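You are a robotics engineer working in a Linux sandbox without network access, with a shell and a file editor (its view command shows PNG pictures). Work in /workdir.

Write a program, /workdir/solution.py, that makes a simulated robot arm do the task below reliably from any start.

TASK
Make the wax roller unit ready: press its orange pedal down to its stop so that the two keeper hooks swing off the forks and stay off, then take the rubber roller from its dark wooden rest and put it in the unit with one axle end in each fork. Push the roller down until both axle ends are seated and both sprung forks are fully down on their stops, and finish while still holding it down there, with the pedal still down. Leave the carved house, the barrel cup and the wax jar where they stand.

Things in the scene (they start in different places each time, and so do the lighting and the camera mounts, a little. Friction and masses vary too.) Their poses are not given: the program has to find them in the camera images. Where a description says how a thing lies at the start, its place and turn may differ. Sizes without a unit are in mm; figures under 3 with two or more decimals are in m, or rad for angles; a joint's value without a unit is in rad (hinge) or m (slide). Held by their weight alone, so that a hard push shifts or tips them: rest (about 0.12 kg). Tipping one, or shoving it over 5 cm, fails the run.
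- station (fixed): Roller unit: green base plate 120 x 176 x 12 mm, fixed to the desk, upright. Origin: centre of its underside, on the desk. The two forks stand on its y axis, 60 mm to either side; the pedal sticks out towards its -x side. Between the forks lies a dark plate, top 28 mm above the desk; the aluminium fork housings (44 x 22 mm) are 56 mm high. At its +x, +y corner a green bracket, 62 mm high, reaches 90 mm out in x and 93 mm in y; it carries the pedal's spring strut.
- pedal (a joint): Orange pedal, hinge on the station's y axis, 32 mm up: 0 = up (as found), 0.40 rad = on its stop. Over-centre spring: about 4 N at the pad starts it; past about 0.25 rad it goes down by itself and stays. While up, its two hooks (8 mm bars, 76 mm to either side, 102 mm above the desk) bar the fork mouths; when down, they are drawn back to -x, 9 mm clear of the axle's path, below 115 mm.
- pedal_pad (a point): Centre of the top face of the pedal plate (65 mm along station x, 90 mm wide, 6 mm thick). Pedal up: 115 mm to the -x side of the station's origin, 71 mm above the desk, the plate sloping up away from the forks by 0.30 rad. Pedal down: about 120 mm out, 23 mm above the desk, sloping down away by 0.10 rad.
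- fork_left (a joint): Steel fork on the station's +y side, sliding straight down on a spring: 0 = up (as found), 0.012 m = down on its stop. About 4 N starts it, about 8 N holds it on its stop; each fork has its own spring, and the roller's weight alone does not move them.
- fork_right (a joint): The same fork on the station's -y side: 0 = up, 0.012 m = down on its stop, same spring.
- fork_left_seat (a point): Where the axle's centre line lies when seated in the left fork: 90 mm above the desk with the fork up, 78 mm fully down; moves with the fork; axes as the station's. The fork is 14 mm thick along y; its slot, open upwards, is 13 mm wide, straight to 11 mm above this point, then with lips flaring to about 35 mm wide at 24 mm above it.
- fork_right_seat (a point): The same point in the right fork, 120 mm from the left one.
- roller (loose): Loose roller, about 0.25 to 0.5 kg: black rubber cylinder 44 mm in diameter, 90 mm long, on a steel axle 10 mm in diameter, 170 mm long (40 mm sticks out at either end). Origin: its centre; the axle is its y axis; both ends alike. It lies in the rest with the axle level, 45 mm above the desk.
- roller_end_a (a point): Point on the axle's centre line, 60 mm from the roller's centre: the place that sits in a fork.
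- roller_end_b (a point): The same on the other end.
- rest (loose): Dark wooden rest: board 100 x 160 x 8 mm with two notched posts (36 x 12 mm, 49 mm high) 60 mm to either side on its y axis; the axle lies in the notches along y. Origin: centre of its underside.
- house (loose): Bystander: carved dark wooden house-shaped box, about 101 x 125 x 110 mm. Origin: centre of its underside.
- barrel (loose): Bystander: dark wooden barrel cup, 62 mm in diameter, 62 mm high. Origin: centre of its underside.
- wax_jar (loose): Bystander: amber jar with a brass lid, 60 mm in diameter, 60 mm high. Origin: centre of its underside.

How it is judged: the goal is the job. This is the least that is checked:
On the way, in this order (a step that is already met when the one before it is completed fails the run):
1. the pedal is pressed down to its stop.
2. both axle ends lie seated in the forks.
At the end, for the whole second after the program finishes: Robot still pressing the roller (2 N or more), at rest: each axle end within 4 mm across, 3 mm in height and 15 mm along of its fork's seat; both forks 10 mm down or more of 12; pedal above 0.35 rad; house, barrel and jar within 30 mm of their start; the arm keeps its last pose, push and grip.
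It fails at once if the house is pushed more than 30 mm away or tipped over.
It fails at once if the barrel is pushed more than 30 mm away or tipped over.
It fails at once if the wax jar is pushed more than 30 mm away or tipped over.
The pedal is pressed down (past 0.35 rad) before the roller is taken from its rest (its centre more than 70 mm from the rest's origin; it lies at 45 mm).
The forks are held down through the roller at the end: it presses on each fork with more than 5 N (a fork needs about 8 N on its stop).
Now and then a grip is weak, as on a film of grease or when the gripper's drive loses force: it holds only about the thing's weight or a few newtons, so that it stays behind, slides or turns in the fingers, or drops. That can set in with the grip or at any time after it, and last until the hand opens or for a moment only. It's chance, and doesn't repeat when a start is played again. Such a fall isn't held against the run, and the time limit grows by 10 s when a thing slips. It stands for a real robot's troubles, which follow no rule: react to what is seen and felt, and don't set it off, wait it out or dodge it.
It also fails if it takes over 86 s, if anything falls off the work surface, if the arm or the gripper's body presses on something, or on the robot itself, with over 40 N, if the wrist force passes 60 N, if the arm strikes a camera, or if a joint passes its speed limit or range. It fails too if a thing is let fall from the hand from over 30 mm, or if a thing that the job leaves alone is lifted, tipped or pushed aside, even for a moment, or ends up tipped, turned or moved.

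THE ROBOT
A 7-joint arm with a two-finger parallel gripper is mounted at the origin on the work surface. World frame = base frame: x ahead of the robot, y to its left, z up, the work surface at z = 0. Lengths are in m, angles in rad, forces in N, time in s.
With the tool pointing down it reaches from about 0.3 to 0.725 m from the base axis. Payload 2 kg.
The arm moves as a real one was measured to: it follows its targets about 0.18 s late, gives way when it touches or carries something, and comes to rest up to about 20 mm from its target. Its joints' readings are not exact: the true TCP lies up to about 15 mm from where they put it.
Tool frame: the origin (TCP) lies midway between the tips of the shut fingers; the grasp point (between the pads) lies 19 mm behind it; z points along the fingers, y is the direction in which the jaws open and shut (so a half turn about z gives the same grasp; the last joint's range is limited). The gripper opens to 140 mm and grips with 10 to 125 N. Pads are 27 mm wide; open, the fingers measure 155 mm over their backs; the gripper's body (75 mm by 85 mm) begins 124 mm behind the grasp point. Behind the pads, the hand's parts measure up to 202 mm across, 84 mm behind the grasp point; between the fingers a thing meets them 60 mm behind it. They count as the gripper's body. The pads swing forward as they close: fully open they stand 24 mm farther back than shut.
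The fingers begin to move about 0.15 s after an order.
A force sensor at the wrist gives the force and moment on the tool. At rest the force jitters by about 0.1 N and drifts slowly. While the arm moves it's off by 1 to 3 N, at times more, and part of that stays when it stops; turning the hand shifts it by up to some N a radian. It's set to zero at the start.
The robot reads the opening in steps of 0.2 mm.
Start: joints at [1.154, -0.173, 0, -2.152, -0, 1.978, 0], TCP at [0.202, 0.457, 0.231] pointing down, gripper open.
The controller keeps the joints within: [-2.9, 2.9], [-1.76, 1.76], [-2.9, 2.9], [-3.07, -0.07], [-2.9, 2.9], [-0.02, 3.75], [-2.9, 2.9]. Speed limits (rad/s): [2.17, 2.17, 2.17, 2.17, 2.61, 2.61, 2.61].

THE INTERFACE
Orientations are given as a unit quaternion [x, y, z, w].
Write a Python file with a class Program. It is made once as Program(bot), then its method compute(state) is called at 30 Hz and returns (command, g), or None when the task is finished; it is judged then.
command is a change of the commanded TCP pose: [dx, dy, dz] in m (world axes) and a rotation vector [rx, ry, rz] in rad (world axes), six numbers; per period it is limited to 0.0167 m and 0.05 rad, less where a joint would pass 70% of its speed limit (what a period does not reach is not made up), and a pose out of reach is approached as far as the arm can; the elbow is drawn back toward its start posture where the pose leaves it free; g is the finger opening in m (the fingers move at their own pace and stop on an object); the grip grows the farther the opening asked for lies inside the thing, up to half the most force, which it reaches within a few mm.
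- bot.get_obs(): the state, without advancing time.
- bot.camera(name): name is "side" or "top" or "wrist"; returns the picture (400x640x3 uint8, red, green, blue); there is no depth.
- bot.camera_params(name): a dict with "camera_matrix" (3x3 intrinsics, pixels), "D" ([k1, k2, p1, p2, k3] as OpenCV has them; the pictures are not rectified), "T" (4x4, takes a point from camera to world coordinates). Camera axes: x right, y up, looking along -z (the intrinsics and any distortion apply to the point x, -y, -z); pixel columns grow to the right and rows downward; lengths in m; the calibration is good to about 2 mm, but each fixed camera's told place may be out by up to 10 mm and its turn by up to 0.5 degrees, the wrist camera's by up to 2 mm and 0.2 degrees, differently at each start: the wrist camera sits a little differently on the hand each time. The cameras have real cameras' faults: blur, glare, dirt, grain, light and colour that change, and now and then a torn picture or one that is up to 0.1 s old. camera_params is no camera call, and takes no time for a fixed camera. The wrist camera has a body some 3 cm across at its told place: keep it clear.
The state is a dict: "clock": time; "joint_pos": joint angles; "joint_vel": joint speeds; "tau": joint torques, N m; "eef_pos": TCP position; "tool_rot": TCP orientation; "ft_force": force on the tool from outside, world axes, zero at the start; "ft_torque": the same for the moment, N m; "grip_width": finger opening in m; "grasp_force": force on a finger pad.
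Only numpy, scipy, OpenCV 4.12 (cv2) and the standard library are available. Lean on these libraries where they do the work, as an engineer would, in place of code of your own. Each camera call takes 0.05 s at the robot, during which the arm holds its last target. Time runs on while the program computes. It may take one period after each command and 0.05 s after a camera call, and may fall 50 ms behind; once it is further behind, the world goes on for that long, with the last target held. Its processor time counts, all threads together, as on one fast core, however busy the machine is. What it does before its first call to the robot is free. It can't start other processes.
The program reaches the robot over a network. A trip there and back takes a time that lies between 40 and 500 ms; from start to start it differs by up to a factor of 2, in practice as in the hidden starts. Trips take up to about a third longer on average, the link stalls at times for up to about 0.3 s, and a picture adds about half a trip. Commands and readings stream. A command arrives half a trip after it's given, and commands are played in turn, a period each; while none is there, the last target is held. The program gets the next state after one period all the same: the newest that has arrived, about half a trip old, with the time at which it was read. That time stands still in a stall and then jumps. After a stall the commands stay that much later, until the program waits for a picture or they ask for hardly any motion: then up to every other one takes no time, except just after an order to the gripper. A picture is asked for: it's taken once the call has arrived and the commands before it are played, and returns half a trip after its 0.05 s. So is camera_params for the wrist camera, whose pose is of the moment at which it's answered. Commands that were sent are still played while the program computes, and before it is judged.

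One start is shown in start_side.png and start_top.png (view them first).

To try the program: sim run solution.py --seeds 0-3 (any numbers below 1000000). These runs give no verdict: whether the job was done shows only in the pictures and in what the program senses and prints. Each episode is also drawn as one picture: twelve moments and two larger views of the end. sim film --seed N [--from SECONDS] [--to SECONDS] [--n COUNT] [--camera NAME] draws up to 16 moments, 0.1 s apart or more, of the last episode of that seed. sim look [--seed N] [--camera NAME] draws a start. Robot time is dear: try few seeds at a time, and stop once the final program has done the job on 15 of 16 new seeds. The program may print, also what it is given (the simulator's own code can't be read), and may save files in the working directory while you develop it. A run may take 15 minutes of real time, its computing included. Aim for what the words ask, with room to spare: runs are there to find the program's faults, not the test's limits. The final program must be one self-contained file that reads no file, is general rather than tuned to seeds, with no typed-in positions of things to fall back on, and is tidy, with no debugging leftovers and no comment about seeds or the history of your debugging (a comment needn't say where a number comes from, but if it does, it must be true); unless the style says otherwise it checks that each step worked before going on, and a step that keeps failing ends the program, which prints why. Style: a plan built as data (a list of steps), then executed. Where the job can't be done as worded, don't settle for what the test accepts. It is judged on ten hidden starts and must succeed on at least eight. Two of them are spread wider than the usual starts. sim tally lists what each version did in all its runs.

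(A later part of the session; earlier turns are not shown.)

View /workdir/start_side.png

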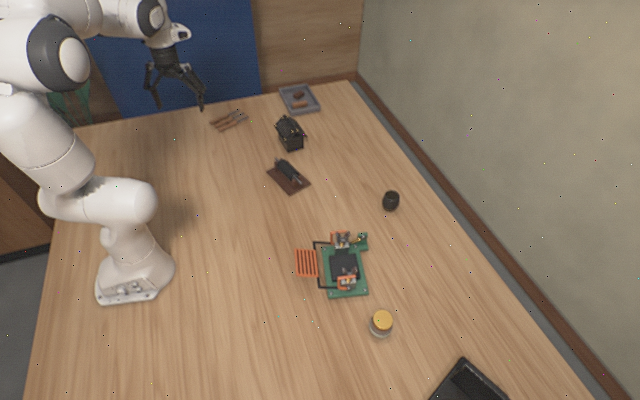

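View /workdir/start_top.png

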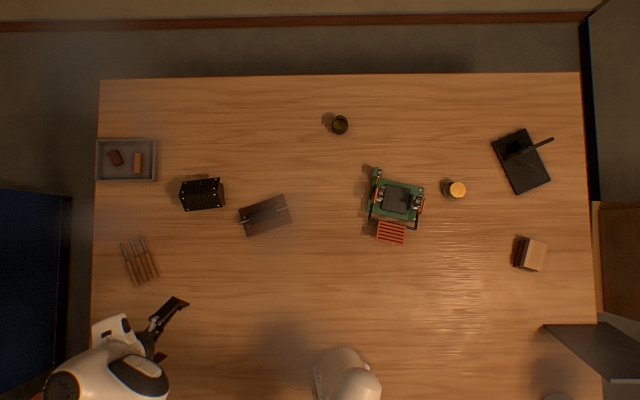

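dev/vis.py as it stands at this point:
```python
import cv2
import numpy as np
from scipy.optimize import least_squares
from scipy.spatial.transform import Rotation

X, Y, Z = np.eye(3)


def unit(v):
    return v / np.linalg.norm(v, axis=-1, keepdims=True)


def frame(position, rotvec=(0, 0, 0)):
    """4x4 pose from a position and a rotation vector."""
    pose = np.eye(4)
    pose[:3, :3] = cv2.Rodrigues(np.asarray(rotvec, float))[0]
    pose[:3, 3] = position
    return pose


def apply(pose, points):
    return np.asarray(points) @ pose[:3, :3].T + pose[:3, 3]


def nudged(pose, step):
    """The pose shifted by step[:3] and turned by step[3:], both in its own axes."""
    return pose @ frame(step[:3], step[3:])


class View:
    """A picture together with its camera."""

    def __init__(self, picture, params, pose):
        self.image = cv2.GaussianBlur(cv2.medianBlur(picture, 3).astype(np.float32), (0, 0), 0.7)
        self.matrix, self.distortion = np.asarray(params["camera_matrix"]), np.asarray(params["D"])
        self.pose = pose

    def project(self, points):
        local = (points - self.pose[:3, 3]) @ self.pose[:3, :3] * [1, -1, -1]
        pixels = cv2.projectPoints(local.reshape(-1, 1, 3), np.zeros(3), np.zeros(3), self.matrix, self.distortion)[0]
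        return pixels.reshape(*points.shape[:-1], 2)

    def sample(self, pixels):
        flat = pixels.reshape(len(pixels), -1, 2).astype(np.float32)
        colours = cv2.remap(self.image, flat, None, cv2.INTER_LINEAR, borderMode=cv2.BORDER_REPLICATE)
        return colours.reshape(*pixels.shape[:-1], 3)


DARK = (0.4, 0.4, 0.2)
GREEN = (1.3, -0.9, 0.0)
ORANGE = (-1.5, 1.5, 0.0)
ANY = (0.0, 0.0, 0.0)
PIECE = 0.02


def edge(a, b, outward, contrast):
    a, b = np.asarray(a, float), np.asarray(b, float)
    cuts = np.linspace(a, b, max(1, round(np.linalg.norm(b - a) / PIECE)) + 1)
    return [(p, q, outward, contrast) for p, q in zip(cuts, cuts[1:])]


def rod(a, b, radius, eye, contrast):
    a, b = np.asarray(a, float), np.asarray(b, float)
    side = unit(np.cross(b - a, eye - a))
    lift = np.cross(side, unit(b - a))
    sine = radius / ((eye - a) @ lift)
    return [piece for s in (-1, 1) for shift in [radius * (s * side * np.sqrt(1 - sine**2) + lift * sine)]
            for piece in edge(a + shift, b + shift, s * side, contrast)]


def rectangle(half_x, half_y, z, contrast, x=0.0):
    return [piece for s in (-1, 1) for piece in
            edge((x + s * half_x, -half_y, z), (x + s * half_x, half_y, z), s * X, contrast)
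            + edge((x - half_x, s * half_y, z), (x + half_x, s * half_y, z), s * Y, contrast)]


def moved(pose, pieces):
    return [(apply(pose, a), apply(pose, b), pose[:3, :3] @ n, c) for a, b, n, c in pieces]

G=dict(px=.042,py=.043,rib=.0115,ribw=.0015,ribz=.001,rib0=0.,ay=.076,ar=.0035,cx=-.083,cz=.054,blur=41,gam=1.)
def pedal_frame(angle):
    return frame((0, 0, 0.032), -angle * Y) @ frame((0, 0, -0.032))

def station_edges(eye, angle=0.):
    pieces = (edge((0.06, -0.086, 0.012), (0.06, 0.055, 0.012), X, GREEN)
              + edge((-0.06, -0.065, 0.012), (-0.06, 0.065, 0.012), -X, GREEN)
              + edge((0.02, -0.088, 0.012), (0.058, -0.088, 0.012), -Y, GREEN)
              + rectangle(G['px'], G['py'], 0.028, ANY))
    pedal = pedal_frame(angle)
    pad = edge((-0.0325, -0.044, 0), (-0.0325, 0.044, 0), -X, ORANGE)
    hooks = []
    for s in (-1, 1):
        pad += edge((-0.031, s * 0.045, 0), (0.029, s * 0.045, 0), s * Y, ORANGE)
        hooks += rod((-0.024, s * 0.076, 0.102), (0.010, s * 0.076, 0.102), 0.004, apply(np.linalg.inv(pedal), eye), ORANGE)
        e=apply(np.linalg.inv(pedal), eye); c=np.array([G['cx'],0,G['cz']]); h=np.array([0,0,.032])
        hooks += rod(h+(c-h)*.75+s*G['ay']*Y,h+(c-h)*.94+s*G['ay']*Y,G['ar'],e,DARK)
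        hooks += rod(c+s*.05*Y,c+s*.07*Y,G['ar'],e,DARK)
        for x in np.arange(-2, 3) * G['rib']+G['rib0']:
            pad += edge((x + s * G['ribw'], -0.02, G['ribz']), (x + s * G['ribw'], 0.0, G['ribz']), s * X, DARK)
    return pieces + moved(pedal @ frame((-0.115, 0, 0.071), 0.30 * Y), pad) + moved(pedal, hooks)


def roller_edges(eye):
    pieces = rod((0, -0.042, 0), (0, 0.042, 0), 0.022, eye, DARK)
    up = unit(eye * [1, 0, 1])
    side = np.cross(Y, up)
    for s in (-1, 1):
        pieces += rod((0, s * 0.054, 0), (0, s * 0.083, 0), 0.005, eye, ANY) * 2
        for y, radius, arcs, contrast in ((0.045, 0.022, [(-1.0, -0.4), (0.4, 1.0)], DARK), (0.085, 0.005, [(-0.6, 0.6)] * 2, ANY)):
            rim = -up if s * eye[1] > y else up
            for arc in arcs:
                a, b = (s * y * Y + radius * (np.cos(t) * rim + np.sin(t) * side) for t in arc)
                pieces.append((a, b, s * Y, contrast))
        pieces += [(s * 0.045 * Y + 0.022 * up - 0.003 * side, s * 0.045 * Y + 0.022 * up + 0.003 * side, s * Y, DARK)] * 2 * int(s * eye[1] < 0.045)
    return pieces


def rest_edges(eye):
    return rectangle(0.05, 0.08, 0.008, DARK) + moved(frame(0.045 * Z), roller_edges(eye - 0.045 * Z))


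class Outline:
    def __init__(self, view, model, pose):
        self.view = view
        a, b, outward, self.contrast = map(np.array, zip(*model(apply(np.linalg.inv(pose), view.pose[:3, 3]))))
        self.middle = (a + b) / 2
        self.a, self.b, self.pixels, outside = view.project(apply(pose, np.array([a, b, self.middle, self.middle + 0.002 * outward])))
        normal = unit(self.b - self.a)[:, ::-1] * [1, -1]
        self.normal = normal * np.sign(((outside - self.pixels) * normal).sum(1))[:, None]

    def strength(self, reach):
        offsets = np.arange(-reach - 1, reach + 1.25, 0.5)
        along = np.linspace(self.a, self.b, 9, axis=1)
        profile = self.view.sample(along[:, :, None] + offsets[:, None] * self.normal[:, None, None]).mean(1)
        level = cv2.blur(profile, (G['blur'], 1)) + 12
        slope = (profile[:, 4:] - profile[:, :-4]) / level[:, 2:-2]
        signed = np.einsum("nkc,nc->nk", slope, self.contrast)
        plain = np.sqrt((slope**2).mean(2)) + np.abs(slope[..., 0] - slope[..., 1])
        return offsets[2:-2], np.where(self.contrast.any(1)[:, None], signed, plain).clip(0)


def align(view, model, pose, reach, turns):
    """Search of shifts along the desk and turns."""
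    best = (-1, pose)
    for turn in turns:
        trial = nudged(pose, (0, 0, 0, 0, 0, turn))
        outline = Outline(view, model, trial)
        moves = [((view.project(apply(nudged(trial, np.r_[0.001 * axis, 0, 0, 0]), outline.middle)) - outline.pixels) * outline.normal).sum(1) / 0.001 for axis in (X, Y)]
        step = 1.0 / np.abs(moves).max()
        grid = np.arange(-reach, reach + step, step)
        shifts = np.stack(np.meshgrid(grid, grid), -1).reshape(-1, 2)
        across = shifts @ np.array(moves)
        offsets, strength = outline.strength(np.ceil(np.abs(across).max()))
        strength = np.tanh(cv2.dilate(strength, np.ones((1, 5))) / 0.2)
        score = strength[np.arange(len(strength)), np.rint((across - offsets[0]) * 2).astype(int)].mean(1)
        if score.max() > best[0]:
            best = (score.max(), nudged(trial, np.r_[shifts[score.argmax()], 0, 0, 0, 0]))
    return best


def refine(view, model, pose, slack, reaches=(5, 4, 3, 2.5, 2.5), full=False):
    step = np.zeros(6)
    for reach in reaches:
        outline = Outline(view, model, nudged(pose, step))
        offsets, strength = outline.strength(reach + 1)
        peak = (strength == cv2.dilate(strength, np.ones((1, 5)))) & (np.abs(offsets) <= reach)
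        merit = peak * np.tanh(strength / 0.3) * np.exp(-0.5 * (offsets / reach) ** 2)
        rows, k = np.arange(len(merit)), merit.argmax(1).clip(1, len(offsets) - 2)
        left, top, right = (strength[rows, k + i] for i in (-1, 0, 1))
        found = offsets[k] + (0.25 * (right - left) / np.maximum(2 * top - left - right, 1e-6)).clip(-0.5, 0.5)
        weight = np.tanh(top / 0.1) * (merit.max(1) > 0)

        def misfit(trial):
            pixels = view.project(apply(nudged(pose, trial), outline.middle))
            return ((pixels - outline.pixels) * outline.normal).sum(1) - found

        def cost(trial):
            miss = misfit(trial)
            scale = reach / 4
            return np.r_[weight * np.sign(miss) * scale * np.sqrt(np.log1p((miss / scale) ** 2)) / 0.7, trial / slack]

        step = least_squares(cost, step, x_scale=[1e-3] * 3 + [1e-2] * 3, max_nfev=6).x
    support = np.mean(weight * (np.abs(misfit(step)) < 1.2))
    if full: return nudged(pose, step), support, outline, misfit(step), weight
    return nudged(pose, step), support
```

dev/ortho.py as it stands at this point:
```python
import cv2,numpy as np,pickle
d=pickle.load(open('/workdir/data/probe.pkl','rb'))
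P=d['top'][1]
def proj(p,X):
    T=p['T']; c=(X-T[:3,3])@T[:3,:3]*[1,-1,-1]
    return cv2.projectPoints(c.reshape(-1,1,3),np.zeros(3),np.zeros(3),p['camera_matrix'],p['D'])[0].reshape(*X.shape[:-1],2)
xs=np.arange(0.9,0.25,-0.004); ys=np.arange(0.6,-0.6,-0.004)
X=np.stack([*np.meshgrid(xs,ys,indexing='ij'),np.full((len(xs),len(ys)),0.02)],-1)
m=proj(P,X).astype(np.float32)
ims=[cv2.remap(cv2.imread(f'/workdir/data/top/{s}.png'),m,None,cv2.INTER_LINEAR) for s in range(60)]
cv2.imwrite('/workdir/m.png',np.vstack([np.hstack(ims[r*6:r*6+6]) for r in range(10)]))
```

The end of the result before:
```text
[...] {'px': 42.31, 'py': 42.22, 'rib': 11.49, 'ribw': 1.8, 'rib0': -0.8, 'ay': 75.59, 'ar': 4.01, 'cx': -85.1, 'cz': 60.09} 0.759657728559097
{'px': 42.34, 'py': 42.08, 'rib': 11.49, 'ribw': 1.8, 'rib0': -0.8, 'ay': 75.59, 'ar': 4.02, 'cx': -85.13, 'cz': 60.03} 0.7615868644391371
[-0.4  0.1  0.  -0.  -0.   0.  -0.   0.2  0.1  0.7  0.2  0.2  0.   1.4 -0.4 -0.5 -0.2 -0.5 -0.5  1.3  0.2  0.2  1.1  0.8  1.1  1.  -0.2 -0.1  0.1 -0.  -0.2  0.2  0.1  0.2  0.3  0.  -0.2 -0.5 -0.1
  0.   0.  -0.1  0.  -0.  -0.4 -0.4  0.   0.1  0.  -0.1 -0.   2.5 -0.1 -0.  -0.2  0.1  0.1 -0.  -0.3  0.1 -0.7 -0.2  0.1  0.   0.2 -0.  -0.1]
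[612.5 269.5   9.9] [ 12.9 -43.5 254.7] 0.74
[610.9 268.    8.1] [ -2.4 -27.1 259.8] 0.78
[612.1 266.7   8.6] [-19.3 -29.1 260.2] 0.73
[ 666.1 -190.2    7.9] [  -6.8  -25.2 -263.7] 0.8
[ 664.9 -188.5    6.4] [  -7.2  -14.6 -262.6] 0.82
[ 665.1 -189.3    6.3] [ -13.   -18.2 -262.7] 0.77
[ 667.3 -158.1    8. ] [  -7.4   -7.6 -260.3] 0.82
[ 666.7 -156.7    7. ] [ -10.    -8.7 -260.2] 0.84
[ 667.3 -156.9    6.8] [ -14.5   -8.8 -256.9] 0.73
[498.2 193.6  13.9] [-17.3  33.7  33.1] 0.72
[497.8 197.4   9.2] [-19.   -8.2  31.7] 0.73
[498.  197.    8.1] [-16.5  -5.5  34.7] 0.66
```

```bash
cd /workdir; cat > solution.py <<'E'
"""Make the wax roller unit ready: pedal down, roller into the forks, forks held on their stops.

Things are found roughly in the top picture and measured by fitting edge models to wrist
pictures. Those measurements share the error of the joint readings, so it cancels when the
arm is steered by the same readings. PLAN, at the end of the file, lists the steps.
"""
from collections import Counter, namedtuple
from functools import partial

import cv2
import numpy as np
from scipy.optimize import least_squares
from scipy.spatial.transform import Rotation

X, Y, Z = np.eye(3)
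PERIOD = 1 / 30

# ---------------------------------------------------------------- poses (4x4 matrices)


def unit(v):
    return v / np.linalg.norm(v, axis=-1, keepdims=True)


def frame(position=(0, 0, 0), rotvec=(0, 0, 0)):
    pose = np.eye(4)
    pose[:3, :3] = cv2.Rodrigues(np.asarray(rotvec, float))[0]
    pose[:3, 3] = position
    return pose


def apply(pose, points):
    return np.asarray(points) @ pose[:3, :3].T + pose[:3, 3]


def nudged(pose, step):
    """The pose shifted by step[:3] and turned by step[3:], both in its own axes."""
    return pose @ frame(step[:3], step[3:])


def stepped(pose, step):
    """The pose shifted by step[:3] and turned by step[3:], both in world axes."""
    result = frame(pose[:3, 3] + step[:3], step[3:])
    result[:3, :3] = result[:3, :3] @ pose[:3, :3]
    return result


def gap(start, end):
    """The step in world axes that leads from one pose to another."""
    return np.r_[end[:3, 3] - start[:3, 3], Rotation.from_matrix(end[:3, :3] @ start[:3, :3].T).as_rotvec()]


def levelled(pose):
    """The upright pose with the same origin and the same heading of its y axis."""
    return frame(pose[:3, 3], np.arctan2(-pose[0, 1], pose[1, 1]) * Z)


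def at_height(pose, z):
    return stepped(pose, np.r_[0, 0, z - pose[2, 3], 0, 0, 0])


# ---------------------------------------------------------------- edge models
# A model takes the camera's place in the thing's own frame and returns short pieces of edge:
# (one end, other end, outward direction, expected change of red, green, blue going outward).

DARK, GREEN, ORANGE, ANY = (0.4, 0.4, 0.2), (1.3, -0.9, 0.0), (-1.5, 1.5, 0.0), (0.0, 0.0, 0.0)
PIECE_LENGTH = 0.02
ROLLER_RADIUS = 0.022
AXLE_IN_REST, SEAT_UP, SEAT_DOWN = 0.045, 0.090, 0.078
PEDAL_STOP = 0.40
PEDAL_HINGE = np.array([0, 0, 0.032])
PEDAL_PAD = frame((-0.115, 0, 0.071), 0.30 * Y)


def edge(a, b, outward, contrast):
    cuts = np.linspace(a, b, max(1, round(np.linalg.norm(np.subtract(b, a)) / PIECE_LENGTH)) + 1)
    return [(p, q, outward, contrast) for p, q in zip(cuts, cuts[1:])]


def rod(a, b, radius, eye, contrast):
    """The two outlines of a cylinder."""
    a, b = np.asarray(a, float), np.asarray(b, float)
    side = unit(np.cross(b - a, eye - a))
    facing = np.cross(side, unit(b - a))
    sine = radius / ((eye - a) @ facing)
    pieces = []
    for s in (-1, 1):
        shift = radius * (s * side * np.sqrt(1 - sine**2) + facing * sine)
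        pieces += edge(a + shift, b + shift, s * side, contrast)
    return pieces


def rectangle(half_x, half_y, z, contrast):
    pieces = []
    for s in (-1, 1):
        pieces += edge((s * half_x, -half_y, z), (s * half_x, half_y, z), s * X, contrast)
        pieces += edge((-half_x, s * half_y, z), (half_x, s * half_y, z), s * Y, contrast)
    return pieces


def moved(pose, pieces):
    return [(apply(pose, a), apply(pose, b), pose[:3, :3] @ outward, c) for a, b, outward, c in pieces]


def pedal_swing(angle):
    return frame(PEDAL_HINGE, -angle * Y) @ frame(-PEDAL_HINGE)


def pedal_edges(eye, angle):
    """Pad with its five ribs, hooks, lever arms and cross bar."""
    swing = pedal_swing(angle)
    eye = apply(np.linalg.inv(swing), eye)
    pad, bars = edge((-0.0325, -0.044, 0), (-0.0325, 0.044, 0), -X, ORANGE), []
    for s in (-1, 1):
        pad += edge((-0.031, s * 0.045, 0), (0.029, s * 0.045, 0), s * Y, ORANGE)
        for x in 0.0115 * np.arange(-2, 3) - 0.0008 + s * 0.0018:
            pad += edge((x, -0.02, 0.001), (x, 0, 0.001), s * X, DARK)
        bars += rod((-0.024, s * 0.076, 0.102), (0.010, s * 0.076, 0.102), 0.004, eye, ORANGE)
        bars += rod((-0.064, s * 0.076, 0.053), (-0.080, s * 0.076, 0.0584), 0.004, eye, DARK)
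        bars += rod((-0.085, s * 0.050, 0.060), (-0.085, s * 0.070, 0.060), 0.004, eye, DARK)
    return moved(swing, moved(PEDAL_PAD, pad) + bars)


def station_edges(eye, angle):
    return (edge((0.06, -0.086, 0.012), (0.06, 0.055, 0.012), X, GREEN)
            + edge((-0.06, -0.065, 0.012), (-0.06, 0.065, 0.012), -X, GREEN)
            + edge((0.02, -0.088, 0.012), (0.058, -0.088, 0.012), -Y, GREEN)
            + rectangle(0.042, 0.042, 0.028, ANY) + pedal_edges(eye, angle))


def roller_edges(eye):
    pieces = rod(-0.042 * Y, 0.042 * Y, ROLLER_RADIUS, eye, DARK)
    facing = unit(eye * [1, 0, 1])
    side = np.cross(Y, facing)

    def rim(y, radius, first, last, contrast):
        towards = -facing if (eye[1] - y) * y > 0 else facing
        a, b = (y * Y + radius * (np.cos(t) * towards + np.sin(t) * side) for t in (first, last))
        return a, b, np.sign(y) * Y, contrast

    for s in (-1, 1):
        pieces += 2 * rod(s * 0.054 * Y, s * 0.083 * Y, 0.005, eye, ANY)
        pieces += 2 * [rim(s * 0.085, 0.005, -0.6, 0.6, ANY)]
        pieces += [rim(s * 0.045, ROLLER_RADIUS, t, t + 0.4, DARK) for t in (-1.0, -0.6, -0.2, 0.2, 0.6)]
    return pieces


def rest_edges(eye):
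    """The rest with the roller in it."""
    return rectangle(0.05, 0.08, 0.008, DARK) + moved(frame(AXLE_IN_REST * Z), roller_edges(eye - AXLE_IN_REST * Z))


# ---------------------------------------------------------------- fitting models to pictures


class View:
    """A picture together with its camera."""

    def __init__(self, picture, params, pose):
        self.image = cv2.GaussianBlur(cv2.medianBlur(picture, 3).astype(np.float32), (0, 0), 0.7)
        self.matrix, self.distortion = np.asarray(params["camera_matrix"]), np.asarray(params["D"])
        self.pose = pose

    def project(self, points):
        local = (points - self.pose[:3, 3]) @ self.pose[:3, :3] * [1, -1, -1]
        pixels = cv2.projectPoints(local.reshape(-1, 1, 3), np.zeros(3), np.zeros(3), self.matrix, self.distortion)[0]
        return pixels.reshape(*points.shape[:-1], 2)

    def sample(self, pixels):
        flat = pixels.reshape(len(pixels), -1, 2).astype(np.float32)
        colours = cv2.remap(self.image, flat, None, cv2.INTER_LINEAR, borderMode=cv2.BORDER_REPLICATE)
        return colours.reshape(*pixels.shape[:-1], 3)


class Outline:
    """A model's edge pieces as a view should show them at a pose."""

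    def __init__(self, view, model, pose):
        self.view = view
        eye = apply(np.linalg.inv(pose), view.pose[:3, 3])
        a, b, outward, self.contrast = map(np.array, zip(*model(eye)))
        self.middle = (a + b) / 2
        points = np.array([a, b, self.middle, self.middle + 0.002 * outward])
        self.a, self.b, self.pixels, outside = view.project(apply(pose, points))
        normal = unit(self.b - self.a)[:, ::-1] * [1, -1]
        self.normal = normal * np.sign(((outside - self.pixels) * normal).sum(1))[:, None]

    def shift(self, pose):
        """Pixels by which each piece moves outward if the thing is at another pose."""
        return ((self.view.project(apply(pose, self.middle)) - self.pixels) * self.normal).sum(1)

    def strength(self, reach):
        """Offsets in half-pixel steps, and the relative contrast across each piece at each offset."""
        offsets = np.arange(-reach - 1, reach + 1.25, 0.5)
        along = np.linspace(self.a, self.b, 9, axis=1)
        profile = self.view.sample(along[:, :, None] + offsets[:, None] * self.normal[:, None, None]).mean(1)
        slope = (profile[:, 4:] - profile[:, :-4]) / (cv2.blur(profile, (41, 1))[:, 2:-2] + 12)
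        expected = np.einsum("nkc,nc->nk", slope, self.contrast)
        plain = np.sqrt((slope**2).mean(2)) + np.abs(slope[..., 0] - slope[..., 1])
        return offsets[2:-2], np.where(self.contrast.any(1)[:, None], expected, plain).clip(0)


def align(view, model, poses, reach):
    """Slide each pose by up to reach along its x and y; return the best (score, pose)."""
    results = []
    for pose in poses:
        outline = Outline(view, model, pose)
        rates = np.array([outline.shift(pose @ frame(0.001 * axis)) for axis in (X, Y)]) / 0.001
        spacing = max(1 / np.abs(rates).max(), reach / 25)
        grid = np.arange(-reach, reach + spacing, spacing)
        shifts = np.stack(np.meshgrid(grid, grid), -1).reshape(-1, 2)
        across = shifts @ rates
        offsets, strength = outline.strength(np.ceil(np.abs(across).max()))
        strength = np.tanh(cv2.dilate(strength, np.ones((1, 5))) / 0.2)
        score = strength[np.arange(len(strength)), np.rint((across - offsets[0]) * 2).astype(int)].mean(1)
        results.append((score.max(), pose @ frame((*shifts[score.argmax()], 0))))
    return max(results, key=lambda result: result[0])


def refine(view, model, pose, slack):
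    """Pull the model onto the nearest edges; slack is how far each of the six freedoms may be out.

    Returns (share of the model's edges that were found, pose).
    """
    step = np.zeros(6)
    for reach in (5, 4, 3, 2.5, 2.5):
        outline = Outline(view, model, nudged(pose, step))
        offsets, strength = outline.strength(reach + 1)
        peaks = (strength == cv2.dilate(strength, np.ones((1, 5)))) & (np.abs(offsets) <= reach)
        merit = peaks * np.tanh(strength / 0.3) * np.exp(-0.5 * (offsets / reach) ** 2)
        rows, best = np.arange(len(merit)), merit.argmax(1).clip(1, len(offsets) - 2)
        left, top, right = (strength[rows, best + i] for i in (-1, 0, 1))
        found = offsets[best] + (0.25 * (right - left) / np.maximum(2 * top - left - right, 1e-6)).clip(-0.5, 0.5)
        weight = np.tanh(top / 0.1) * (merit.max(1) > 0)

        def cost(trial):
            miss = (outline.shift(nudged(pose, trial)) - found) / (reach / 4)
            return np.r_[weight * np.sign(miss) * np.sqrt(np.log1p(miss**2)) * reach / 3, trial / slack]

        step = least_squares(cost, step, x_scale=[1e-3] * 3 + [1e-2] * 3, max_nfev=6).x
    pose = nudged(pose, step)
    return np.mean(weight * (np.abs(outline.shift(pose) - found) < 1.2)), pose


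def turned(pose, angles):
    return [pose @ frame(rotvec=angle * Z) for angle in angles]


ON_DESK = np.array([0.02, 0.02, 0.01, 0.006, 0.006, 0.1])


def fit_on_desk(view, model, guess, reach):
    pose = align(view, model, turned(guess, np.linspace(-0.15, 0.15, 7)), reach)[1]
    return refine(view, model, pose, ON_DESK)


# ---------------------------------------------------------------- rough search over the desk
# A patch is (x from, x to, y from, y to, brightness against the desk, redness against the desk).

STATION_PATCHES = [(-0.06, 0.06, -0.088, 0.088, -0.45, -0.6), (0.06, 0.09, 0.06, 0.093, -0.45, -0.6),
                   (-0.04, 0.04, -0.04, 0.04, -0.55, -0.3), (-0.022, 0.022, 0.05, 0.075, -0.1, 0),
                   (-0.022, 0.022, -0.075, -0.05, -0.1, 0), (-0.15, -0.088, -0.046, 0.046, -0.25, 0.65)]
REST_PATCHES = [(-0.05, 0.05, -0.08, 0.08, -0.55, 0), (-0.004, 0.004, -0.085, 0.085, -0.1, -0.2),
                (-0.022, 0.022, -0.045, 0.045, -0.68, -0.2)]
CELL = 0.005
MAP_X, MAP_Y = np.arange(0.1, 0.92, CELL), np.arange(-0.7, 0.7, CELL)
REACH = (0.25, 0.80)


def desk_map(view):
    """Brightness and redness against the surrounding desk, on a grid in world x and y."""
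    coarse = np.stack(np.meshgrid(MAP_X, MAP_Y, [0.025], indexing="ij"), -1)[:, :, 0]
    plan = view.sample(view.project(coarse))
    small = cv2.resize(plan, None, fx=0.25, fy=0.25, interpolation=cv2.INTER_AREA).astype(np.uint8)
    ratio = (plan + 10) / (cv2.resize(cv2.medianBlur(small, 21), plan.shape[1::-1]) + np.float32(10))
    return np.dstack([ratio.mean(2).clip(0, 1.2) - 1, 1.8 * np.log(ratio[..., 0] / ratio[..., 1]).clip(-0.4, 0.4)])


def template(patches, yaw):
    """The patches drawn on the map's grid with zero mean and unit length, and the area they cover."""
    cells = int((np.abs(np.array(patches)[:, :4]).max() + 0.04) / CELL)
    grid = (np.arange(-2 * cells, 2 * cells + 2) - 0.5) * CELL / 2
    u, v = np.meshgrid(grid, grid, indexing="ij")
    x, y = np.cos(yaw) * u + np.sin(yaw) * v, np.cos(yaw) * v - np.sin(yaw) * u
    drawing = np.zeros((*x.shape, 3), np.float32)
    for x0, x1, y0, y1, *look in patches:
        outside = np.maximum.reduce([x0 - x, x - x1, y0 - y, y - y1])
        drawing[outside < 0, :2] = look
        drawing[outside < 0.025, 2] = 1
    drawing = cv2.resize(drawing, None, fx=0.5, fy=0.5, interpolation=cv2.INTER_AREA)
    look, area = drawing[..., :2], drawing[..., 2:]
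    look = (look - (look * area).sum((0, 1)) / area.sum()) * area
    return look / np.linalg.norm(look), area[..., 0]


def candidates(desk, patches, yaws, count):
    """The poses within reach at which the patches correlate best with the desk map."""
    scores = []
    for yaw in yaws:
        look, area = template(patches, yaw)
        match = sum(cv2.filter2D(desk[..., k], -1, look[..., k]) for k in range(2))
        spread = cv2.filter2D((desk**2).sum(2), -1, area) - (cv2.filter2D(desk, -1, area) ** 2).sum(2) / area.sum()
        scores.append(match / np.sqrt(spread.clip(0) + 0.005 * area.sum()))
    radius = np.hypot(MAP_X[:, None], MAP_Y)
    best, yaw = np.max(scores, 0) * ((radius > REACH[0]) & (radius < REACH[1])), yaws[np.argmax(scores, 0)]
    poses = []
    for _ in range(count):
        i, j = np.unravel_index(best.argmax(), best.shape)
        poses.append((best[i, j], frame((MAP_X[i], MAP_Y[j], 0), yaw[i, j] * Z)))
        best[np.hypot(MAP_X[:, None] - MAP_X[i], MAP_Y - MAP_Y[j]) < 0.08] = -1
    return poses


def ranked(views, model, found):
    """Order candidates by their correlation plus the edges they explain in the fixed cameras."""
    results = []
    for correlation, pose in found:
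        fits = [align(view, model, turned(pose, (-0.1, -0.05, 0, 0.05, 0.1)), 0.025) for view in views]
        results.append((correlation + sum(score for score, _ in fits), fits[0][1]))
    return sorted(results, key=lambda result: -result[0])


# ---------------------------------------------------------------- the arm


class StepFailed(Exception):
    pass


class Arm:
    """Motions are generators that yield one command per period."""

    GAIN = 1.3  # 1/s: how fast the remaining error is fed back into the command

    def __init__(self, state):
        self.state = state
        self.command = self.goal = self.pose
        self.sag = np.zeros(6)
        self.opening = state["grip_width"]

    @property
    def pose(self):
        return frame(self.state["eef_pos"], Rotation.from_quat(self.state["tool_rot"]).as_rotvec())

    @property
    def wrench(self):
        return np.r_[self.state["ft_force"], self.state["ft_torque"]]

    def send(self, step):
        self.command = stepped(self.command, step)
        return step

    def wait(self, seconds):
        for _ in range(round(seconds / PERIOD)):
            yield np.zeros(6)

    def mean_wrench(self):
        readings = []
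        for idle in self.wait(0.2):
            yield idle
            readings.append(self.wrench)
        return np.mean(readings, 0)

    def correction(self):
        return self.GAIN * PERIOD * gap(self.pose, self.goal).clip(-0.03, 0.03)

    def move(self, goal, speed=0.3, steer=np.zeros(6), guard=None):
        """Go straight to the goal, feeding back the error of the freedoms marked in steer."""
        self.goal = goal
        way = gap(self.command, stepped(goal, self.sag))
        seconds = 1.5 * max(np.linalg.norm(way[:3]) / speed, np.linalg.norm(way[3:]) / 1.1, 0.25)
        t = np.linspace(0, 1, int(seconds / PERIOD) + 2)
        for share in np.diff(t * t * (3 - 2 * t)):
            if guard:
                guard()
            trim = steer * self.correction()
            self.sag += trim
            yield self.send(share * way + trim)

    def settle(self, distance=0.0015, angle=0.008, patience=2.5, guard=None):
        """Steer until the readings agree with the goal."""
        calm = 0
        for tick in range(round(patience / PERIOD)):
            if guard:
                guard()
            error = gap(self.pose, self.goal)
            calm = calm + 1 if np.linalg.norm(error[:3]) < distance and np.linalg.norm(error[3:]) < angle else 0
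            if calm > 3:
                break
            trim = self.correction() * (tick * PERIOD > 0.45)
            self.sag += trim
            yield self.send(trim)

    def stand_still(self):
        yield from self.wait(0.45)
        for idle in self.wait(1.5):
            if np.abs(self.state["joint_vel"]).max() < 0.012:
                break
            yield idle

    def grip(self, opening):
        """Set the opening and wait until the fingers have stopped."""
        self.opening = opening
        yield from self.wait(0.45)
        widths = []
        for idle in self.wait(2.0):
            widths.append((self.state["clock"], self.state["grip_width"]))
            if any(widths[-1][0] - then > 0.15 and abs(widths[-1][1] - width) < 0.0005 for then, width in widths):
                break
            yield idle


# ---------------------------------------------------------------- the job

HAND_DOWN = frame(rotvec=np.pi * unit(X + Y))  # fingers down, jaws along a thing's x axis
SIDEWAYS = np.array([1, 1, 0, 1, 1, 1])
OPEN, AROUND_ROLLER, SHUT = 0.14, 0.085, 0.0
GRIP_DEPTH = 0.025
TRAVEL_HEIGHT = 0.17
PEDAL_FORCE, SEAT_FORCE = 9.0, 26.0


def hand_at(thing, point):
    return levelled(thing) @ frame(point) @ HAND_DOWN


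class Job:
    def __init__(self, bot):
        self.bot = bot
        self.arm = Arm(bot.get_obs())
        self.cameras = {name: bot.camera_params(name) for name in ("top", "side", "wrist")}
        self.mount = np.linalg.inv(self.arm.pose) @ self.cameras["wrist"]["T"]

    def view(self, name):
        picture = self.bot.camera(name)
        self.arm.state = self.bot.get_obs()
        params = self.cameras[name]
        return View(picture, params, self.arm.pose @ self.mount if name == "wrist" else np.asarray(params["T"]))

    def measure(self, fit, least):
        """Fit wrist pictures until two agree; return the mean pose, or None."""
        poses = []
        for _ in range(4):
            support, pose = fit(self.view("wrist"))
            print('   fit', round(support, 2), gap(np.eye(4), pose)*1e3)
            if support < least:
                continue
            for other in poses:
                difference = gap(other, pose)
                if np.linalg.norm(difference[:3]) < 0.004:
                    return stepped(other, difference / 2)
            poses.append(pose)
        return None

    def survey(self):
        views = [self.view("top"), self.view("side")]
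        desk = desk_map(views[0])
        a = ranked(views, partial(station_edges, angle=0), candidates(desk, STATION_PATCHES, np.radians(np.arange(-180, 180, 10)), 2))
        b = ranked(views, rest_edges, candidates(desk, REST_PATCHES, np.radians(np.arange(-90, 90, 10)), 4))
        print([round(x[0], 2) for x in a], [round(x[0], 2) for x in b])
        self.station, self.rest = a[0][1], b[0][1]
        yield from self.arm.move(at_height(self.arm.goal, 0.24))

    def find_station(self):
        yield from self.arm.move(hand_at(self.station, (-0.05, 0.035, 0.19)), 0.4)
        yield from self.arm.stand_still()
        self.station = self.measure(lambda view: fit_on_desk(view, partial(station_edges, angle=0), self.station, 0.04), 0.45)

    def press_pedal(self):
        arm = self.arm
        down = (pedal_swing(PEDAL_STOP) @ PEDAL_PAD)[:3, 3]
        arm.opening = SHUT
        yield from arm.move(hand_at(self.station, (down[0], 0, 0.10)))
        yield from arm.settle(0.004, 0.03)
        zero = yield from arm.mean_wrench()
        yield from arm.move(hand_at(self.station, down + 0.004 * Z), 0.08, SIDEWAYS)
        for _ in range(120):
            force = (arm.wrench - zero)[2]
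            if force > PEDAL_FORCE - 2 and arm.pose[2, 3] < arm.goal[2, 3] + 0.006:
                break
            yield arm.send(np.r_[0, 0, -0.012 * PERIOD, 0, 0, 0])
        print('pedal', force, apply(np.linalg.inv(self.station), arm.pose[:3, 3]))
        yield from arm.move(hand_at(self.station, (down[0], 0, 0.15)))

    def check_pedal(self):
        self.arm.opening = OPEN
        yield from self.arm.move(hand_at(self.station, (0, 0.025, 0.16)))
        yield from self.arm.stand_still()
        self.station = self.measure(lambda view: fit_on_desk(view, partial(station_edges, angle=PEDAL_STOP), self.station, 0.01), 0.45)

    def find_roller(self):
        yield from self.arm.move(hand_at(self.rest, (0, 0.0, 0.15)))
        yield from self.arm.stand_still()
        def fit(view):
            support, rest = fit_on_desk(view, rest_edges, self.rest, 0.04)
            print('   rest', round(support, 2), gap(np.eye(4), rest)*1e3)
            roller = align(view, roller_edges, [rest @ frame(AXLE_IN_REST * Z)], 0.008)[1]
            return refine(view, roller_edges, roller, np.array([0.003, 0.01, 0.001, 0.002, 0.001, 0.03]))
        self.roller = self.measure(fit, 0.4)

    def grasp(self):
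        arm = self.arm
        arm.opening = AROUND_ROLLER
        yield from arm.move(hand_at(self.roller, 0.04 * Z))
        yield from arm.settle(0.003, 0.015)
        yield from arm.move(hand_at(self.roller, -GRIP_DEPTH * Z), 0.08, SIDEWAYS)
        yield from arm.settle()
        self.empty = yield from arm.mean_wrench()
        yield from arm.grip(SHUT)
        self.held = np.linalg.inv(arm.pose) @ levelled(self.roller)
        print('held', gap(HAND_DOWN, self.held) * 1e3, arm.state['grip_width'], arm.state['grasp_force'])
        self.view('wrist')
        yield from arm.move(at_height(arm.goal, 0.07), 0.1)
        yield from arm.stand_still()
        self.view('wrist')
        print('weight', arm.wrench - self.empty)

    def carry(self):
        arm = self.arm
        yield from arm.move(at_height(arm.goal, 0.15))
        yield from arm.move(hand_at(self.station, (0, self.held[0, 3] * -1, 0.14)))
        yield from arm.move(hand_at(self.station, (0, self.held[0, 3] * -1, 0.135 - GRIP_DEPTH)))
        yield from arm.settle()
        self.view('wrist')

    def seat(self):
        arm = self.arm
        zero = yield from arm.mean_wrench()
        yield from arm.move(hand_at(self.station, (0, self.held[0, 3] * -1, SEAT_UP - GRIP_DEPTH)), 0.04, SIDEWAYS)
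        for _ in range(130):
            force = (arm.wrench - zero)[2]
            step = arm.correction() * [0, 0, 0, 1, 1, 1]
            step[2] = -np.clip(0.0013 * (SEAT_FORCE - force), -0.02, 0.02) * PERIOD
            yield arm.send(step)
        self.view('wrist')
        self.view('side')
        print('seat', arm.wrench - zero, apply(np.linalg.inv(self.station), arm.pose[:3, 3]))


Step = namedtuple("Step", "name action")
PLAN = [Step(f.__name__, f) for f in (Job.survey, Job.find_station, Job.press_pedal, Job.check_pedal, Job.find_roller, Job.grasp, Job.carry, Job.seat)]


class Program:
    def __init__(self, bot):
        self.job = Job(bot)
        self.commands = self.execute(PLAN)

    def execute(self, plan):
        for step in plan:
            print(step.name, self.job.arm.state['clock'])
            yield from step.action(self.job)

    def compute(self, state):
        self.job.arm.state = state
        command = next(self.commands, None)
        return None if command is None else (command, self.job.arm.opening)
E
cat > dev/wrap.txt <<'E'

import pickle as _pk, traceback as _tb
np.set_printoptions(precision=3,suppress=True,linewidth=170)
_P=Program
class _Bot:
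    def __init__(s,b,o): s.b=b; s.o=o
    def get_obs(s): return s.b.get_obs()
    def camera_params(s,n): return s.b.camera_params(n)
    def camera(s,n):
        im=s.b.camera(n); j=s.o.job
        s.o.shots.append(dict(name=n,im=im,st=s.b.get_obs(),**{k:getattr(j,k,None) for k in ('station','rest','roller','held')})); return im
class Program(_P):
    def __init__(s,bot):
        s.shots=[];s.log=[]; _P.__init__(s,_Bot(bot,s)); s.tag='%d'%(s.job.cameras['top']['T'][0][3]*1e6); print('tag',s.tag)
    def compute(s,st):
        try: r=_P.compute(s,st)
        except Exception: print(_tb.format_exc()); r=None
        a=s.job.arm; s.log.append((dict(st),a.command,a.goal,a.opening))
        if r is None or len(s.log)%300==0: _pk.dump(dict(shots=s.shots,log=s.log,cams=s.job.cameras,mount=s.job.mount),open('/workdir/data/r_%s.pkl'%s.tag,'wb'))
        return r
E
cat > dev/go.sh <<'E'
cd /workdir; cat solution.py dev/wrap.txt > dev/logged.py; sim run dev/logged.py --seeds $1
E
cat > dev/t2.py <<'E'
import sys,pickle,time; sys.path.insert(0,'/workdir')
from solution import *
np.set_printoptions(precision=2,suppress=True,linewidth=200)
P=pickle.load(open('/workdir/data/probe.pkl','rb'))['top'][1]
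for s in range(60):
    t=time.time();v=View(cv2.imread(f'/workdir/data/top/{s}.png')[...,::-1].copy(),P,P['T']); d=desk_map(v)
    a=ranked([v], partial(station_edges, angle=0), candidates(d, STATION_PATCHES, np.radians(np.arange(-180, 180, 10)), 2))
    b=ranked([v], rest_edges, candidates(d, REST_PATCHES, np.radians(np.arange(-90, 90, 10)), 4))
    f=lambda x:np.r_[x[0],gap(np.eye(4),x[1])[[0,1,5]]]
    print(s,f(a[0]),round(a[1][0],2),f(b[0]),f(b[1]),round(time.time()-t,2))
E
python3 dev/t2.py
```

```text
0 [ 1.53  0.55 -0.2  -0.3 ] 0.75 [1.26 0.65 0.26 0.12] [ 1.08  0.65  0.49 -0.45] 0.75
1 [1.56 0.6  0.26 0.27] 0.76 [ 1.79  0.51 -0.02  0.12] [1.23 0.57 0.52 0.  ] 0.75
2 [ 1.54  0.66 -0.15 -0.27] 0.81 [ 1.78  0.51  0.1  -0.8 ] [ 1.28  0.64  0.5  -0.05] 0.76
3 [1.24 0.51 0.17 0.  ] 0.69 [ 1.43  0.46 -0.18 -0.35] [ 1.02  0.4   0.64 -1.17] 0.77
4 [ 1.5   0.65 -0.2  -0.27] 0.78 [ 1.8   0.56  0.08 -0.3 ] [ 1.43  0.61  0.46 -0.25] 0.76
5 [ 1.58  0.55  0.09 -0.12] 0.77 [ 1.65  0.67 -0.27 -0.52] [1.13 0.63 0.51 0.35] 0.76
6 [ 1.52  0.56 -0.09 -0.1 ] 0.7 [ 1.76  0.61  0.21 -0.3 ] [1.38 0.59 0.48 0.52] 0.78
7 [ 1.33  0.62  0.11 -0.22] 0.55 [ 1.59  0.62 -0.16  0.27] [1.33 0.63 0.47 0.22] 0.77
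8 [ 1.46  0.51 -0.21  0.12] 0.76 [ 1.52  0.65  0.15 -0.05] [1.43 0.63 0.5  0.17] 0.78
9 [1.51 0.53 0.1  0.17] 0.68 [ 1.69  0.64 -0.2   0.62] [1.25 0.51 0.53 0.47] 0.76
10 [ 1.55  0.58 -0.11 -0.22] 0.77 [1.77 0.58 0.19 0.1 ] [1.37 0.65 0.48 0.57] 0.76
11 [ 1.1   0.51 -0.29 -0.27] 0.79 [ 1.54  0.65  0.1  -0.47] [1.11 0.6  0.48 0.27] 0.74
12 [ 1.6   0.49  0.17 -0.22] 0.73 [ 1.73  0.5  -0.06 -0.05] [1.46 0.56 0.45 0.12] 0.75
13 [ 1.5   0.6   0.19 -0.17] 0.81 [ 1.7   0.63 -0.1  -0.25] [ 1.25  0.6   0.49 -0.1 ] 0.76
14 [1.52 0.59 0.24 0.17] 0.79 [ 1.68  0.51 -0.08  0.47] [ 0.88  0.1  -0.71 -0.05] 0.78
15 [ 1.11  0.64 -0.27 -0.3 ] 0.66 [ 1.71  0.54  0.19 -0.17] [1.4  0.63 0.49 0.6 ] 0.75
16 [ 1.51  0.66  0.03 -0.07] 0.72 [ 1.69  0.49 -0.15  0.47] [1.28 0.57 0.51 0.82] 0.75
17 [ 1.61  0.63 -0.29 -0.1 ] 0.83 [1.76 0.66 0.1  0.35] [ 1.42  0.61  0.5  -0.8 ] 0.76
18 [ 1.56  0.61  0.19 -0.25] 0.59 [ 1.75  0.62 -0.16 -0.1 ] [0.86 0.68 0.47 1.32] 0.74
19 [ 1.61  0.58  0.24 -0.3 ] 0.81 [ 1.71  0.55 -0.1   0.1 ] [1.27 0.64 0.53 0.1 ] 0.73
20 [1.47 0.65 0.19 0.  ] 0.67 [ 1.78  0.56 -0.22  0.4 ] [1.22 0.62 0.44 0.62] 0.74
21 [ 1.55  0.52 -0.1  -0.22] 0.77 [ 1.63  0.57  0.15 -0.17] [1.37 0.63 0.5  0.12] 0.74
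22 [1.27 0.57 0.1  0.07] 0.68 [ 1.75  0.66 -0.21  0.45] [1.28 0.64 0.4  0.62] 0.74
23 [ 1.15  0.61 -0.23 -0.22] 0.58 [1.44 0.65 0.25 0.1 ] [1.25 0.62 0.45 0.1 ] 0.75
24 [ 1.53  0.55  0.24 -0.05] 0.8 [ 1.7   0.56 -0.11 -0.17] [1.34 0.64 0.47 0.  ] 0.73
25 [ 1.29  0.64 -0.18 -0.05] 0.59 [1.63 0.53 0.12 0.05] [1.36 0.62 0.46 0.3 ] 0.74
26 [ 1.53  0.56 -0.31  0.07] 0.8 [ 1.77  0.65  0.1  -0.45] [ 0.99  0.67  0.46 -1.52] 0.75
27 [ 1.43  0.57  0.08 -0.12] 0.67 [ 1.58  0.5  -0.22 -0.47] [ 0.95  0.58  0.13 -1.57] 0.74
28 [ 1.42  0.51 -0.16 -0.3 ] 0.72 [1.72 0.65 0.03 0.05] [1.41 0.66 0.41 0.05] 0.73
29 [ 1.56  0.54 -0.31 -0.1 ] 0.85 [ 1.69  0.5   0.05 -0.22] [ 1.02  0.33  0.63 -1.3 ] 0.72
30 [ 1.53  0.54 -0.19  0.07] 0.81 [ 1.74  0.53  0.16 -0.62] [1.5  0.64 0.47 0.07] 0.73
31 [ 1.49  0.64  0.09 -0.05] 0.74 [ 1.66  0.65 -0.16  0.05] [ 1.42  0.61  0.45 -0.57] 0.73
32 [ 1.21  0.51  0.31 -0.12] 0.72 [ 1.68  0.55 -0.21  0.17] [ 0.96  0.78 -0.03  0.05] 0.72
33 [ 1.51  0.69  0.08 -0.17] 0.74 [ 1.76  0.54 -0.12  0.35] [1.37 0.62 0.47 0.42] 0.73
34 [ 1.44  0.5  -0.17  0.05] 0.72 [1.73 0.6  0.07 0.22] [1.4  0.62 0.46 0.82] 0.74
35 [1.53 0.64 0.11 0.3 ] 0.8 [ 1.61  0.63 -0.28  0.42] [ 1.49  0.64  0.48 -0.35] 0.74
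36 [ 1.46  0.52 -0.14 -0.05] 0.76 [1.7  0.51 0.18 0.52] [ 1.44  0.63  0.51 -0.25] 0.73
37 [1.22 0.63 0.16 0.1 ] 0.63 [ 1.46  0.54 -0.23 -0.35] [ 0.79  0.57 -0.45  0.  ] 0.74
38 [ 1.22  0.54 -0.31  0.05] 0.65 [1.65 0.6  0.06 0.12] [ 1.34  0.69  0.45 -0.25] 0.73
39 [ 1.18  0.57  0.14 -0.12] 0.72 [ 1.44  0.58  0.49 -0.17] [ 1.31  0.51 -0.19 -0.27] 0.72
40 [ 1.61  0.6   0.14 -0.3 ] 0.77 [ 1.64  0.63 -0.23 -0.3 ] [ 1.3   0.63  0.45 -0.25] 0.73
41 [ 1.12  0.7  -0.04  0.22] 0.64 [ 1.73  0.55  0.25 -0.1 ] [1.23 0.64 0.5  0.8 ] 0.73
42 [ 1.32  0.57 -0.2   0.12] 0.6 [1.6  0.63 0.28 0.6 ] [1.01 0.61 0.53 1.  ] 0.74
43 [ 1.56  0.6  -0.27  0.17] 0.78 [ 1.77  0.51  0.11 -0.35] [ 1.43  0.6   0.44 -0.52] 0.71
44 [ 1.57  0.63 -0.21  0.3 ] 0.77 [ 1.7   0.62  0.15 -0.47] [ 1.29  0.66  0.48 -0.4 ] 0.7
45 [ 1.59  0.65 -0.14  0.17] 0.86 [1.79 0.51 0.25 0.  ] [ 1.04  0.69  0.45 -0.07] 0.71
46 [ 1.57  0.64 -0.17  0.07] 0.86 [1.72 0.54 0.18 0.42] [1.39 0.65 0.43 0.4 ] 0.7
47 [ 1.52  0.57 -0.18 -0.22] 0.82 [1.47 0.69 0.2  0.35] [ 0.92  0.66  0.48 -1.3 ] 0.7
48 [ 1.52  0.68 -0.21  0.07] 0.85 [1.55 0.57 0.27 0.47] [ 1.32  0.69  0.42 -0.4 ] 0.72
49 [ 1.62  0.47 -0.26  0.07] 0.85 [1.72 0.53 0.01 0.3 ] [1.34 0.61 0.48 0.27] 0.73
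50 [ 1.62  0.64 -0.09  0.3 ] 0.82 [ 1.66  0.58  0.26 -0.12] [1.26 0.58 0.47 0.77] 0.73
51 [ 1.55  0.62  0.17 -0.22] 0.66 [ 1.76  0.57 -0.18  0.  ] [1.31 0.61 0.53 0.47] 0.73
52 [ 1.65  0.54  0.17 -0.3 ] 0.78 [ 1.81  0.61 -0.21 -0.05] [ 1.5   0.55  0.51 -0.62] 0.73
53 [1.54 0.68 0.2  0.27] 0.75 [ 1.65  0.69 -0.18 -0.17] [1.02 0.65 0.51 0.1 ] 0.76
54 [1.54 0.57 0.19 0.05] 0.73 [ 1.61  0.53 -0.28 -0.87] [ 1.43  0.56  0.43 -0.3 ] 0.75
55 [ 1.56  0.6   0.14 -0.17] 0.72 [ 1.7   0.58 -0.09  0.25] [1.33 0.63 0.46 0.4 ] 0.75
56 [ 1.54  0.6  -0.2   0.12] 0.8 [1.67 0.68 0.22 0.25] [1.28 0.68 0.44 0.4 ] 0.74
57 [ 1.51  0.68 -0.09 -0.1 ] 0.75 [ 1.72  0.67  0.18 -0.1 ] [ 1.13  0.34  0.63 -1.3 ] 0.73
58 [ 1.55  0.55  0.09 -0.22] 0.76 [ 1.76  0.53 -0.2  -0.6 ] [ 1.03  0.34  0.63 -1.3 ] 0.73
59 [ 1.37  0.63  0.21 -0.12] 0.82 [ 1.64  0.51 -0.18  0.  ] [ 1.11  0.59  0.53 -0.6 ] 0.74
```

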